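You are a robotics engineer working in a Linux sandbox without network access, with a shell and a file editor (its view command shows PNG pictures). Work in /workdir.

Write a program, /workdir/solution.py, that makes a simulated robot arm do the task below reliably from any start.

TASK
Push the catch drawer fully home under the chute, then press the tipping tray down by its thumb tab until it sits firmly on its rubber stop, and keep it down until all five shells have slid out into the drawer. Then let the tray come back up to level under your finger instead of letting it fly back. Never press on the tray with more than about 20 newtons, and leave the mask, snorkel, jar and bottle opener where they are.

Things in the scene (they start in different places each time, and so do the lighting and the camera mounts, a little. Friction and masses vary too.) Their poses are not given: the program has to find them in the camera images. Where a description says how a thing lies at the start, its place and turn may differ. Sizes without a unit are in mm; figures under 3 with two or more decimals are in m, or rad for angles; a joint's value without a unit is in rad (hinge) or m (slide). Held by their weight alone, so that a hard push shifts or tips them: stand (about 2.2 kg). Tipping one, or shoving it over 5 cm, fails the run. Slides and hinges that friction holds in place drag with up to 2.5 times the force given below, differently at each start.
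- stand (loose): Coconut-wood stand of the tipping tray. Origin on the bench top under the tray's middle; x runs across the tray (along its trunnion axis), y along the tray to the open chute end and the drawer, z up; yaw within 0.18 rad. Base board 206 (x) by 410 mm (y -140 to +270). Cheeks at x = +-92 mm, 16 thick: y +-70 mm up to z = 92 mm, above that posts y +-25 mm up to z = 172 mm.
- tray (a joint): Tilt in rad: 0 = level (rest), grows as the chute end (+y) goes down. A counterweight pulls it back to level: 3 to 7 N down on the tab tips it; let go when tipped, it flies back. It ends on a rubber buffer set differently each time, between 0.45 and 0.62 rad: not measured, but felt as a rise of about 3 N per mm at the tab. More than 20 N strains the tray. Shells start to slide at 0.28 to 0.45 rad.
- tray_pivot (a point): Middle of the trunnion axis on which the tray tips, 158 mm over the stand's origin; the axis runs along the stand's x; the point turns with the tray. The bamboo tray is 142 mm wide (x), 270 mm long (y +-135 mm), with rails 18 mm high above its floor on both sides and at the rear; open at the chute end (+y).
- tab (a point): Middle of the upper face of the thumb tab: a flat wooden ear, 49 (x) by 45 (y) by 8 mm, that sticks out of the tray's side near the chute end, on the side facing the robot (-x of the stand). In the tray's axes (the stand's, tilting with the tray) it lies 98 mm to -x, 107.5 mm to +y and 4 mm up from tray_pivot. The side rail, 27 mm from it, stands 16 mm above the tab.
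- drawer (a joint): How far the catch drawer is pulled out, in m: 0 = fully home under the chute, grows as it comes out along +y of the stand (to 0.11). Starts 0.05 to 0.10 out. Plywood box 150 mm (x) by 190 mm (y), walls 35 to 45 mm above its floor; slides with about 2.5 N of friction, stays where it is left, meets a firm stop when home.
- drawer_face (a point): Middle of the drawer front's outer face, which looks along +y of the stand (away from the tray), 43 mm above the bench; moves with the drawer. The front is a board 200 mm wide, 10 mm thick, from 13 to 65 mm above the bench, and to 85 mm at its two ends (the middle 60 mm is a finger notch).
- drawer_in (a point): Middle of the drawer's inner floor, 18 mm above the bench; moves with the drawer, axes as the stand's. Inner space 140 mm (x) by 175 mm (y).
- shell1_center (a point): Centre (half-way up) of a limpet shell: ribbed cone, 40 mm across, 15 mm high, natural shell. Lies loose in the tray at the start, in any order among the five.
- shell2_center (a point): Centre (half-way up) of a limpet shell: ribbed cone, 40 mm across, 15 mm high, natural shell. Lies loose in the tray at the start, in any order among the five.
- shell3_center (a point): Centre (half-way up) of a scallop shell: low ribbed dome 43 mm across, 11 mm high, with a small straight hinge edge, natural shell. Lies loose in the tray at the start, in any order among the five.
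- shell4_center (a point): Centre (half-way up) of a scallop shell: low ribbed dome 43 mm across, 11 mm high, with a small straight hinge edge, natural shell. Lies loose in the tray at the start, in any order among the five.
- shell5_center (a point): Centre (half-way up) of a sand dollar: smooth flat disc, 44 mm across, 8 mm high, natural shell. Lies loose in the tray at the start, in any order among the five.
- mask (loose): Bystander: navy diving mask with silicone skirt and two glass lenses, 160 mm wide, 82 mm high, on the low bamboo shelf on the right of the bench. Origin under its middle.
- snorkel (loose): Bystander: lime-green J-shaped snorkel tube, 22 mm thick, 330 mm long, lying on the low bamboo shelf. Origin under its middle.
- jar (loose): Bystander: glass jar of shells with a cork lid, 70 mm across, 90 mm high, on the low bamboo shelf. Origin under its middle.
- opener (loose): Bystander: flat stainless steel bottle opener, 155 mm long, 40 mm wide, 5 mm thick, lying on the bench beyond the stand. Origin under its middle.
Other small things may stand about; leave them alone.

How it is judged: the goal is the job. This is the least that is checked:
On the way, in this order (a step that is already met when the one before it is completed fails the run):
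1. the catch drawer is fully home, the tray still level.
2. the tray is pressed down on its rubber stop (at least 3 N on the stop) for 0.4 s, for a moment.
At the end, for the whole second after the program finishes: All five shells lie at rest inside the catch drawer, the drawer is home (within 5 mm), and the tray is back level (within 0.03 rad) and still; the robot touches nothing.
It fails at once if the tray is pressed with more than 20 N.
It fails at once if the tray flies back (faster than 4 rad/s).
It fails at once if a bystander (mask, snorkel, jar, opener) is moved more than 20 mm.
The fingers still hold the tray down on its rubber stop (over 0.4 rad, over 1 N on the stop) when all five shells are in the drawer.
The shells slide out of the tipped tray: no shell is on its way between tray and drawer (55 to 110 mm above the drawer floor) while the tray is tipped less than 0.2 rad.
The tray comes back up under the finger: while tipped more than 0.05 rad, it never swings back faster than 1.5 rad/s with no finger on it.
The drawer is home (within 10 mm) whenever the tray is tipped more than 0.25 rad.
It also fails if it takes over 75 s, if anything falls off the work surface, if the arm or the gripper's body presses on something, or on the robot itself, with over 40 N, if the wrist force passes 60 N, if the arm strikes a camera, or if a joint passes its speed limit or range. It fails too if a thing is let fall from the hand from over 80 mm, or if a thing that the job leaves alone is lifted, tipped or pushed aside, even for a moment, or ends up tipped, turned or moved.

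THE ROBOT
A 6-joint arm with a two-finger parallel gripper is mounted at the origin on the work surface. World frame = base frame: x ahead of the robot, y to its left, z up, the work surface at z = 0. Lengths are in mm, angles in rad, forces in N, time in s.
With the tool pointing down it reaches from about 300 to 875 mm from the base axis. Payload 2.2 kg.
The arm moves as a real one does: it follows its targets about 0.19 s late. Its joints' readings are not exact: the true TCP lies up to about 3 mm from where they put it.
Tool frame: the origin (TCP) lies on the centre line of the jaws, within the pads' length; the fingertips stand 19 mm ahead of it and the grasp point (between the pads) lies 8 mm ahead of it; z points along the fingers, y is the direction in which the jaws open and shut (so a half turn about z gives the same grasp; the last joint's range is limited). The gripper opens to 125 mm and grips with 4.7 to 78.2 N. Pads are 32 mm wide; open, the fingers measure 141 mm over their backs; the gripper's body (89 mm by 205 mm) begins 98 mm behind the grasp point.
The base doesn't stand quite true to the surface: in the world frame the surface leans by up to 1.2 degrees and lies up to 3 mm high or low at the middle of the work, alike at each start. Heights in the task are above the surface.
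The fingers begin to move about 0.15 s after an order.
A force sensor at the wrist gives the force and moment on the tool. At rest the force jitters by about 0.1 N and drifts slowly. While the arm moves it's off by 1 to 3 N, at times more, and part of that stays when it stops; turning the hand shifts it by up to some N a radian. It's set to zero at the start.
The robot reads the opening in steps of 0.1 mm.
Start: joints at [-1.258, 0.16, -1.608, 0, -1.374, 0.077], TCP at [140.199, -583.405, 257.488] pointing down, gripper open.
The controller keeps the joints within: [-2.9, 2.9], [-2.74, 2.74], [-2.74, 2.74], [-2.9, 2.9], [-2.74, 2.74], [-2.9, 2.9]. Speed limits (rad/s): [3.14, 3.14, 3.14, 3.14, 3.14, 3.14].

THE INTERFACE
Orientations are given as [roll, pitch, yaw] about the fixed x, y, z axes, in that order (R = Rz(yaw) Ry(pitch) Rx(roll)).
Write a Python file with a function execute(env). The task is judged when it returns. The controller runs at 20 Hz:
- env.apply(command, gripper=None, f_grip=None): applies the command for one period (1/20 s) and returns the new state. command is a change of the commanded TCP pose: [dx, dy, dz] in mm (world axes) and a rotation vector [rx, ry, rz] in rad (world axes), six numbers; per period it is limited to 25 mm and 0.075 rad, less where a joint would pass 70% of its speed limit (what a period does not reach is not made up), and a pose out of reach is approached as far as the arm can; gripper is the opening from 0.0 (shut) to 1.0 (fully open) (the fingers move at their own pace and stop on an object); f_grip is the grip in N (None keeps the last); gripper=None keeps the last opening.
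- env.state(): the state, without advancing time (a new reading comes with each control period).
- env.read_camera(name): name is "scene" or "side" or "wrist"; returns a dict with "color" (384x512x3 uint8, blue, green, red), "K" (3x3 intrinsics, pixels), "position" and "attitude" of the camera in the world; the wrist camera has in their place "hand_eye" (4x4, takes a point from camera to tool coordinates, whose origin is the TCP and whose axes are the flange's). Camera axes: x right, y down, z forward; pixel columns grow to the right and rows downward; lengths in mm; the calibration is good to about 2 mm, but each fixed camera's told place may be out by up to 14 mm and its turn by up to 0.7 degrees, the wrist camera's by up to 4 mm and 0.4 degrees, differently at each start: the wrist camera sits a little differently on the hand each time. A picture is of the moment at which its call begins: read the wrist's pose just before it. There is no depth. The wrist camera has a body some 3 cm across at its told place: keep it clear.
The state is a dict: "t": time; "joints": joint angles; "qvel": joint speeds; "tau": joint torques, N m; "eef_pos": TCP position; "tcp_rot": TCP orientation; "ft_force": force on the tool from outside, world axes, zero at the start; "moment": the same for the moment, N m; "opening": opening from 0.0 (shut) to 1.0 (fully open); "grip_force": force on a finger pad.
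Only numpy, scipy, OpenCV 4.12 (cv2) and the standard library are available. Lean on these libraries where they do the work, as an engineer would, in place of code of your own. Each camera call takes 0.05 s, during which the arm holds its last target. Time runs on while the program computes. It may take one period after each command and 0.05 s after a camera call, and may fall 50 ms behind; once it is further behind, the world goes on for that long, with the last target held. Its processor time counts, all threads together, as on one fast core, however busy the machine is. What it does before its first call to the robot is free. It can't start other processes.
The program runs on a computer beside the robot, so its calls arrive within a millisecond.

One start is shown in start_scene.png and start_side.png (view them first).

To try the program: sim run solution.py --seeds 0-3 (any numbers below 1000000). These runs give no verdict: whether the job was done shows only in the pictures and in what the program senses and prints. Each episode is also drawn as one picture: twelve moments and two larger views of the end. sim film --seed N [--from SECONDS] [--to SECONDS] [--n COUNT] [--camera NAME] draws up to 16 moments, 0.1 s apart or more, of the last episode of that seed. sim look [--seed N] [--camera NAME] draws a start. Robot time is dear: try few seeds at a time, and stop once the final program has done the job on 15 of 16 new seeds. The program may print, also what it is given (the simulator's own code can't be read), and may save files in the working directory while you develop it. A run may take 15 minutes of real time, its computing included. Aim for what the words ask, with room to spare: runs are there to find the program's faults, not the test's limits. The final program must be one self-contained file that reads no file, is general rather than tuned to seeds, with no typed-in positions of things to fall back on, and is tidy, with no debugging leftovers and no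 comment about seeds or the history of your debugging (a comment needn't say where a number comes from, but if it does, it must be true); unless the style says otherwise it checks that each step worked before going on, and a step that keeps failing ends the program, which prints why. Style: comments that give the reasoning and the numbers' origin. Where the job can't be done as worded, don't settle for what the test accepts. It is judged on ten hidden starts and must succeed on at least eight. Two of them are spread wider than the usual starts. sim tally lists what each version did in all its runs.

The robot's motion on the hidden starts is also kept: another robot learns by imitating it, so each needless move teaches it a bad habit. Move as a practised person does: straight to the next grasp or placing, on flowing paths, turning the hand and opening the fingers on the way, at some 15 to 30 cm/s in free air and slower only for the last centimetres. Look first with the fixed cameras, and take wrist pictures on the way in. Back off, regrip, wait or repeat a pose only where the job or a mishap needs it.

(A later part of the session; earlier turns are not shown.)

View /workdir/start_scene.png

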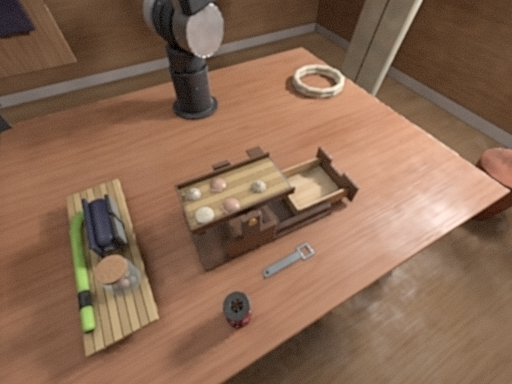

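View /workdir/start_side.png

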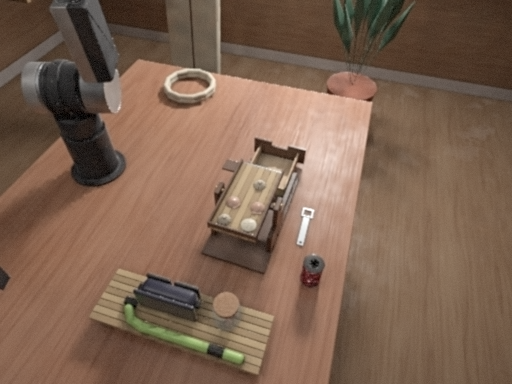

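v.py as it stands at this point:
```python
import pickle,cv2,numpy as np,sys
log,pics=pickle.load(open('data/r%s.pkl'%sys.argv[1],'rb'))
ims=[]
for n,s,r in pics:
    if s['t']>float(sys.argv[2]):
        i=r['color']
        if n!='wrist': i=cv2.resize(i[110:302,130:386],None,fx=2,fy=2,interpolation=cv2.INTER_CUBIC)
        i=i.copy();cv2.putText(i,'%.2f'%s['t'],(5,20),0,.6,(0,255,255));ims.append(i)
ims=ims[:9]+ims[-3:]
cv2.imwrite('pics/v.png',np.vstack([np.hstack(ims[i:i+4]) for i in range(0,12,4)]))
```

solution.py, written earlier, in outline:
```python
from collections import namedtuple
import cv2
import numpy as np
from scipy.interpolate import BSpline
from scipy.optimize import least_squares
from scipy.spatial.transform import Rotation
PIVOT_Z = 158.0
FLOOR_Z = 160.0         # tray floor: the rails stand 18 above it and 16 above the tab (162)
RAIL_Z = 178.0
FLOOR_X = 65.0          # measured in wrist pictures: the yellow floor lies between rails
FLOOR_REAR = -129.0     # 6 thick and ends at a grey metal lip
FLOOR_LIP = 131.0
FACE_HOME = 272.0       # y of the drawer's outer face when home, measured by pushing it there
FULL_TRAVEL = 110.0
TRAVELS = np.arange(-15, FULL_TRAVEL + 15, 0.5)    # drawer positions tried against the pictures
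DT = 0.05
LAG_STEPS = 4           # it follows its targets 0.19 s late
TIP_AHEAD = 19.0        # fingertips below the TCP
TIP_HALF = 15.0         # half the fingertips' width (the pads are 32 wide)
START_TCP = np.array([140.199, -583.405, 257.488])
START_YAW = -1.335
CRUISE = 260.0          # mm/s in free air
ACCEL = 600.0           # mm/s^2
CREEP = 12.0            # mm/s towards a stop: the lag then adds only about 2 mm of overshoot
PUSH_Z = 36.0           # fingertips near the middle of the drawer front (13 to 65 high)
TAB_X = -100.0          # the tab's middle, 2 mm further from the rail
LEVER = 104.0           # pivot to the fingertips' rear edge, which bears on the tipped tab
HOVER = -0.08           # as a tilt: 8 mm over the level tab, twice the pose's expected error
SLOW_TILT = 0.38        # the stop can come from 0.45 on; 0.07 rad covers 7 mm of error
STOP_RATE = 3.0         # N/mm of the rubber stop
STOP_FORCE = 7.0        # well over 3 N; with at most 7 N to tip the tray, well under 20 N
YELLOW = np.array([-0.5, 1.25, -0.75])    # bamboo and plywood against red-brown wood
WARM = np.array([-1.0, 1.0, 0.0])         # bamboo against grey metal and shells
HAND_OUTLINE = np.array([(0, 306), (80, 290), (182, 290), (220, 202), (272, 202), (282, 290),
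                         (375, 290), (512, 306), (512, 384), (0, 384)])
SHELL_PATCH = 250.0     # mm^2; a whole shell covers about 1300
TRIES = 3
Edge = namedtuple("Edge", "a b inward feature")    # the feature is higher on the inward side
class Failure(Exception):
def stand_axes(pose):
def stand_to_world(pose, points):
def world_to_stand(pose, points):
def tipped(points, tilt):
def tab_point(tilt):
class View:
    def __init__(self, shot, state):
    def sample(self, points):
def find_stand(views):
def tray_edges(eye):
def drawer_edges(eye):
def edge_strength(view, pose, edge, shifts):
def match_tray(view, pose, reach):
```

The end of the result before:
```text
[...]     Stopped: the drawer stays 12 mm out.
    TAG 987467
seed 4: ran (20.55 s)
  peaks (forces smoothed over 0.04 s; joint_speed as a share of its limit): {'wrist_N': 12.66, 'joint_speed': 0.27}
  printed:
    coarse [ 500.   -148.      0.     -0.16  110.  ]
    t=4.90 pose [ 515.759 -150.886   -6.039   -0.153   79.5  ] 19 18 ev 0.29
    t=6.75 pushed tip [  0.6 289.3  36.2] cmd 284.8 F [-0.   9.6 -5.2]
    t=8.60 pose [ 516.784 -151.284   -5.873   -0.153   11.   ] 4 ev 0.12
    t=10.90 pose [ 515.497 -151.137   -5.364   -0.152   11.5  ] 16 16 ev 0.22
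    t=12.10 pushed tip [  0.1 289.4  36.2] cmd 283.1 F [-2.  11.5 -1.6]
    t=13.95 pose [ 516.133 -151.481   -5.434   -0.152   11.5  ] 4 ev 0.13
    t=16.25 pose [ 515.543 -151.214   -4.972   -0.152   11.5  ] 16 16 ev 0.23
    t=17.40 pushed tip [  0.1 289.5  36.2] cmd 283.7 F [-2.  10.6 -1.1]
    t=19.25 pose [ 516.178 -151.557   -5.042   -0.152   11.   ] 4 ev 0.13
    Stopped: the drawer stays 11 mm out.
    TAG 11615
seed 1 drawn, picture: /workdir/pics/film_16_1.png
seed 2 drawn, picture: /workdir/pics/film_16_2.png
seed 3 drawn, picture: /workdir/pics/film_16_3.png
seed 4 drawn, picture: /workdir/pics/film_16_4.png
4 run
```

```bash
cd /workdir; cat > v.py <<'E'
import pickle,cv2,numpy as np
from solution import *
np.set_printoptions(precision=2,suppress=True,linewidth=200)
rows=[]
for tag,p in (('985359',[603.4,-13.5,0,.156,0]),('11615',[515.7,-151,-5.5,-.153,0])):
    p=np.array(p);log,pics=pickle.load(open('data/r%s.pkl'%tag,'rb'));row=[]
    for n,s,r in pics[5:8]:
        v=View(r,s);im=cv2.resize(r['color'][:300,80:400],None,fx=2,fy=2,interpolation=cv2.INTER_CUBIC);eye=world_to_stand(p,v.origin);print(s['t'],eye)
        for e,c in (([(-60,262,18),(60,262,18)],(0,255,0)),([(-28,262,65),(28,262,65)],(255,0,0)),([(-100,272,85),(-30,272,85)],(0,0,255)),([(-100,262,85),(-30,262,85)],(0,0,255))):
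            q=(stand_to_world(p,e)-v.origin)@v.R@v.K.T;q=(q[:,:2]/q[:,2:]-[80,0]+.5)*2-.5
            for k in np.linspace(q[0],q[1],8): cv2.circle(im,tuple(np.int32(k.round())),1,c,-1)
        row.append(im)
    rows.append(np.hstack(row))
cv2.imwrite('pics/v.png',np.vstack(rows))
E
python3 v.py
```

View /workdir/pics/v.png

```text
4.35 [-20.93 200.26 423.54]
8.3 [-27.   215.79 339.74]
8.75 [-68.76 140.65 405.02]
3.7 [-22.94 200.35 425.28]
7.55 [-27.66 215.31 341.63]
8.0 [-69.84 138.71 405.11]
```

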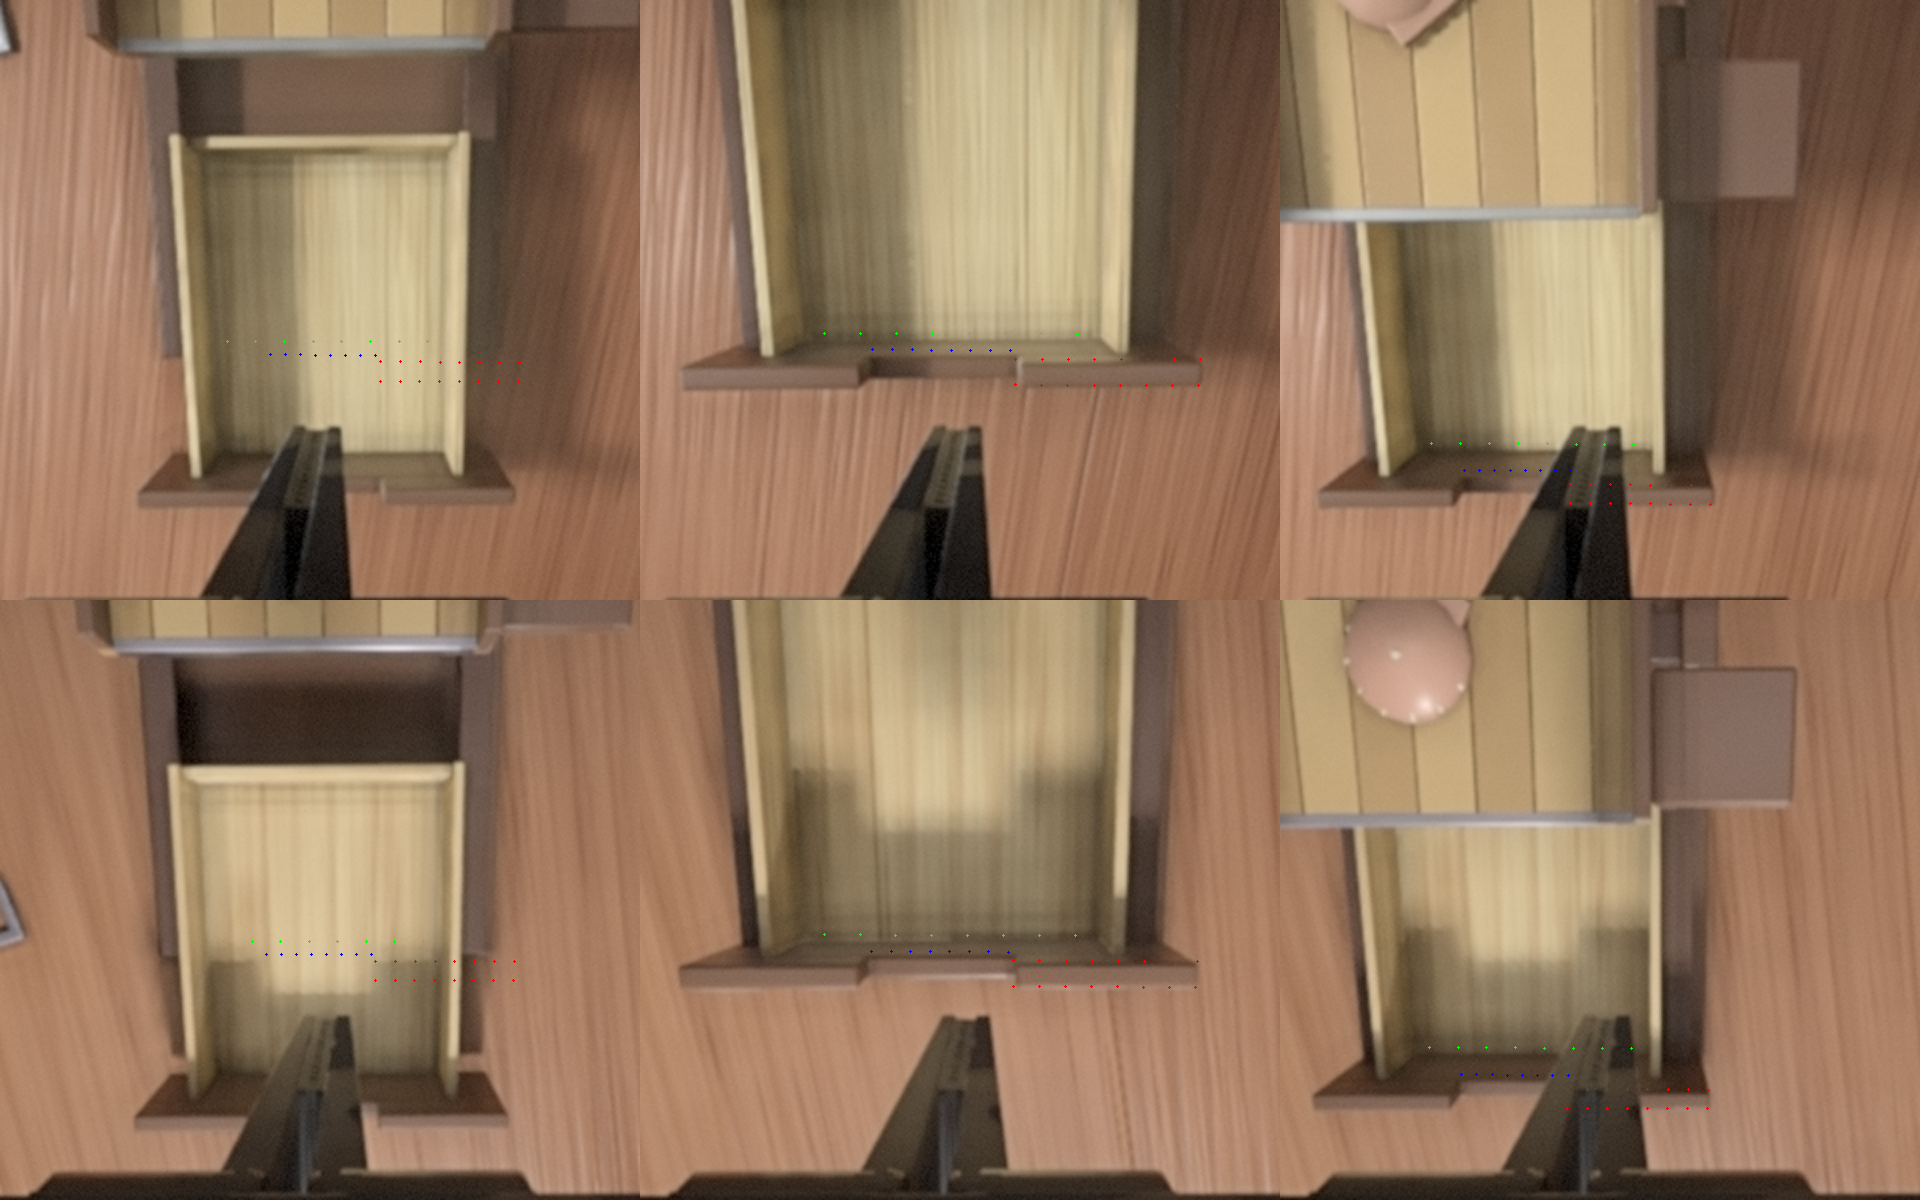

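```bash
cd /workdir; cat > t3.py <<'E'
import pickle,cv2,numpy as np
from solution import *
np.set_printoptions(precision=1,suppress=True,linewidth=200)
for tag in ('997770','985359','967685','987467','11615'):
    log,pics=pickle.load(open('data/r%s.pkl'%tag,'rb'))
    V=[View(r,s) for n,s,r in pics]
    t=Tracker({'a':V[0],'b':V[1]});print(tag)
    for v in V[2:5]:
        n=len(t.matches);t.see_tray(v);print('  ',t.pose[:3],round(t.pose[3],3),world_to_stand(t.pose,v.origin),edge_misses(t.matches,t.pose))
    p=t.pose
    print([(int(m[0,0]),int(m[0,1])) for m in t.matches])
    k=7 if tag=='997770' else 6
    for v in V[k-1:k+2]:
      for f in ([-1,0,1],[-.7,0,1],[-.5,0,1]):
        out=[]
        for a,b,z in ((-95,-35,85),(35,95,85),(-25,25,65)):
            s=edge_strength(v,p,Edge((a,272,z),(b,272,z),(0,1,0),np.array(f)),TRAVELS)
            out.append('-' if np.isnan(s).all() else '%5.1f %.2f'%(TRAVELS[np.nanargmax(s)],np.nanmax(s)))
        print(out,end=' ')
      print()
E
python3 t3.py
```

```text
997770
   [561.5 -86.7  -0.3] -0.174 [-102.   -73.   447.5] [-0.1  0.2 -0.   0.2 -0.1 -0.1  0.1]
   [561.9 -86.6  -0. ] -0.177 [-75.6  -5.4 445.7] [-0.2 -0.1  0.2  0.6  0.6 -0.3 -0.   0.7  0.  -0.3 -0.1 -0.4 -0.2 -0.3]
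   [562.  -86.4   0.1] -0.179 [-50.9  63.7 442.1] [-0.1 -0.2  0.2  0.8  0.8 -0.5 -0.1  0.7 -0.1 -0.3  0.  -0.1  0.2 -0.1  0.4 -0.3 -0.8 -0.7 -0.8]
[(-65, -82), (-65, -27), (65, -82), (65, -27), (65, 27), (-22, -129), (22, -129), (-65, -27), (-65, 27), (65, -82), (65, -27), (65, 27), (65, 82), (22, 131), (-65, 27), (-65, 82), (65, 27), (65, 82), (22, 131)]
[' 93.0 0.18', ' 63.5 0.10', ' 35.0 0.03'] [' 92.0 0.13', ' 93.0 0.11', '-10.5 -0.00'] [' 85.5 0.13', ' 93.0 0.14', '-11.0 0.00'] 
['-', '  5.0 0.07', '-15.0 0.04'] ['-', '  2.5 0.11', '-15.0 0.05'] ['-', '  2.0 0.15', '-13.5 0.07'] 
['-', '  6.0 0.07', '-12.0 0.00'] ['-', '  2.5 0.12', ' -3.0 0.03'] ['-', '  2.5 0.16', ' -4.5 0.10'] 
985359
   [603.4 -14.6  -1.1] 0.159 [-86.2 -63.5 447. ] [ 0.1  0.1  0.4 -0.1 -0.  -0.3  0.3]
   [603.5 -14.1  -0.5] 0.157 [-54.1  39.1 442.5] [ 0.  -0.1  0.7  0.4  0.5 -0.7 -0.   0.9  0.3 -0.3 -0.6 -0.  -0.4 -0.9]
   [603.5 -13.7  -0.2] 0.156 [-33.8 133.2 435.7] [ 0.2 -0.1  0.7  0.5  0.7 -1.1 -0.4  0.9  0.3 -0.4 -0.5  0.1 -0.2 -0.4 -0.1 -0.8 -0.  -0.6]
[(-65, -82), (-65, -27), (65, -82), (65, -27), (65, 27), (-22, -129), (22, -129), (-65, -27), (-65, 27), (-65, 82), (65, -27), (65, 27), (65, 82), (22, 131), (-65, 82), (65, 82), (-22, 131), (22, 131)]
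[' 66.5 0.09', ' 66.0 0.07', '  9.5 0.00'] [' 67.0 0.11', ' 68.5 0.11', '-11.0 -0.00'] [' 67.5 0.13', ' 69.0 0.15', '-11.0 0.00'] 
['  0.5 0.11', '  2.0 0.11', ' -9.0 0.06'] ['  1.0 0.12', '  2.5 0.14', '  2.0 0.14'] ['  1.5 0.13', '  2.5 0.16', '  2.5 0.20'] 
['-', '  1.5 0.08', '-12.5 -0.00'] ['-', '  3.0 0.12', '-15.0 0.03'] ['-', '  3.0 0.15', '-15.0 0.06'] 
967685
   [542.6 -57.2  -2.3] -0.154 [-94.1 -54.1 448.6] [ 0.3  0.1  0.2  0.4 -0.5  0.2  0.1 -0.1]
   [542.9 -57.4  -2.5] -0.154 [-56.2  45.4 443.8] [ 0.1 -0.1  0.3  0.5 -0.3  0.4  0.2 -0.   0.2  0.2 -0.8 -0.3 -3.3 -3.3  0.2]
   [542.7 -57.3  -2.1] -0.153 [-33.  137.9 435.7] [ 0.1 -0.   0.5  0.6 -0.3  0.3  0.3 -0.1  0.3  0.4 -0.5 -0.3 -3.3 -3.4  0.5 -1.7 -3.6  0.1 -0.3]
[(-65, -82), (-65, -27), (65, -82), (65, -27), (65, 27), (65, 82), (-22, -129), (22, -129), (-65, -27), (-65, 27), (-65, 82), (65, -27), (65, 27), (65, 82), (22, 131), (-65, 82), (65, 82), (-22, 131), (22, 131)]
[' 48.5 0.17', ' 82.5 0.13', ' 11.0 0.01'] [' 81.5 0.12', ' 81.5 0.14', ' -8.5 -0.00'] [' 74.0 0.14', ' 81.5 0.15', ' -8.5 -0.00'] 
['  1.0 0.20', '  2.5 0.14', '  2.0 0.20'] ['  0.0 0.17', '  1.0 0.15', '  1.0 0.16'] [' -0.5 0.17', '  0.5 0.18', '  0.5 0.15'] 
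['-', '  2.0 0.09', '-15.0 -0.01'] ['-', '  0.5 0.13', '-15.0 0.00'] ['-', '  0.0 0.15', ' -7.5 0.11'] 
987467
   [ 613.9 -139.7    0.7] 0.107 [-78.9 -64.8 445.7] [  0.4  -1.  -33.3   1.5  -2.1  -0.2  -0.4   0.4]
   [ 613.4 -139.9    1.3] 0.106 [-50.9  41.6 441.8] [  0.9  -0.5 -33.5   1.3  -2.2  -0.3  -0.1   0.8   0.   -1.5  -3.6   0.2  -1.2  -0.2   0.5]
   [ 612.7 -139.6    5.6] 0.121 [-29.3 136.4 431.5] [  0.2  -0.5 -30.4   3.1  -1.2  -0.    0.7   1.    0.5  -0.2  -1.4   1.8  -0.5  -0.2   2.5  -0.6  -0.8   1.    0.1]
[(-65, -82), (-65, -27), (65, -82), (65, -27), (65, 27), (65, 82), (-22, -129), (22, -129), (-65, -27), (-65, 27), (-65, 82), (65, -27), (65, 27), (65, 82), (22, 131), (-65, 82), (65, 82), (-22, 131), (22, 131)]
[' 33.0 0.14', ' 35.0 0.10', ' -6.0 0.01'] [' 61.5 0.05', ' 64.5 0.08', ' 14.5 -0.01'] [' 53.5 0.17', ' 57.0 0.12', ' 14.5 -0.01'] 
['  0.0 0.08', '  2.5 0.10', '  1.5 0.15'] ['-10.5 0.07', '  1.0 0.09', '  0.0 0.10'] ['-10.0 0.17', ' -7.0 0.11', '-10.0 0.10'] 
['-', '  2.0 0.06', '-15.0 -0.01'] ['-', '  0.0 0.08', '-15.0 0.01'] ['-', ' -1.0 0.12', '-15.0 0.01'] 
11615
   [ 514.5 -149.8   -3.9] -0.147 [-101.   -61.3  450.2] [ 0.4  0.1  0.4 -0.3  0.5 -0.2  0.  -0. ]
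   [ 515.9 -150.8   -6.3] -0.153 [-59.8  43.5 446.5] [-0.4 -1.   0.1 -0.3  0.8  0.4  0.1  0.2  0.6  0.3 -0.5 -1.7 -0.4 -0.6  0.3]
   [ 515.8 -150.9   -6. ] -0.153 [-34.5 138.2 436.9] [-0.3 -0.9  0.2 -0.2  0.9  0.5  0.2  0.4  0.7  0.4 -0.4 -1.7 -0.4 -0.6  0.3 -0.4 -3.5  0.4 -0.1]
[(-65, -82), (-65, -27), (65, -82), (65, -27), (65, 27), (65, 82), (-22, -129), (22, -129), (-65, -27), (-65, 27), (-65, 82), (65, -27), (65, 27), (65, 82), (22, 131), (-65, 82), (65, 82), (-22, 131), (22, 131)]
['107.5 0.13', ' 84.0 0.07', ' 10.5 0.03'] [' 82.0 0.09', ' 83.0 0.10', '-15.0 -0.00'] [' 75.0 0.14', ' 82.5 0.12', ' -6.0 -0.00'] 
['  3.0 0.11', ' 79.0 0.13', '  3.0 0.17'] ['  1.5 0.10', '  2.0 0.13', '  2.0 0.15'] [' -7.0 0.14', '  1.5 0.16', '  1.0 0.16'] 
['-', '  4.5 0.08', '-13.5 0.00'] ['-', '  2.0 0.11', '-15.0 0.03'] ['-', '  1.5 0.15', '-15.0 0.05']
```

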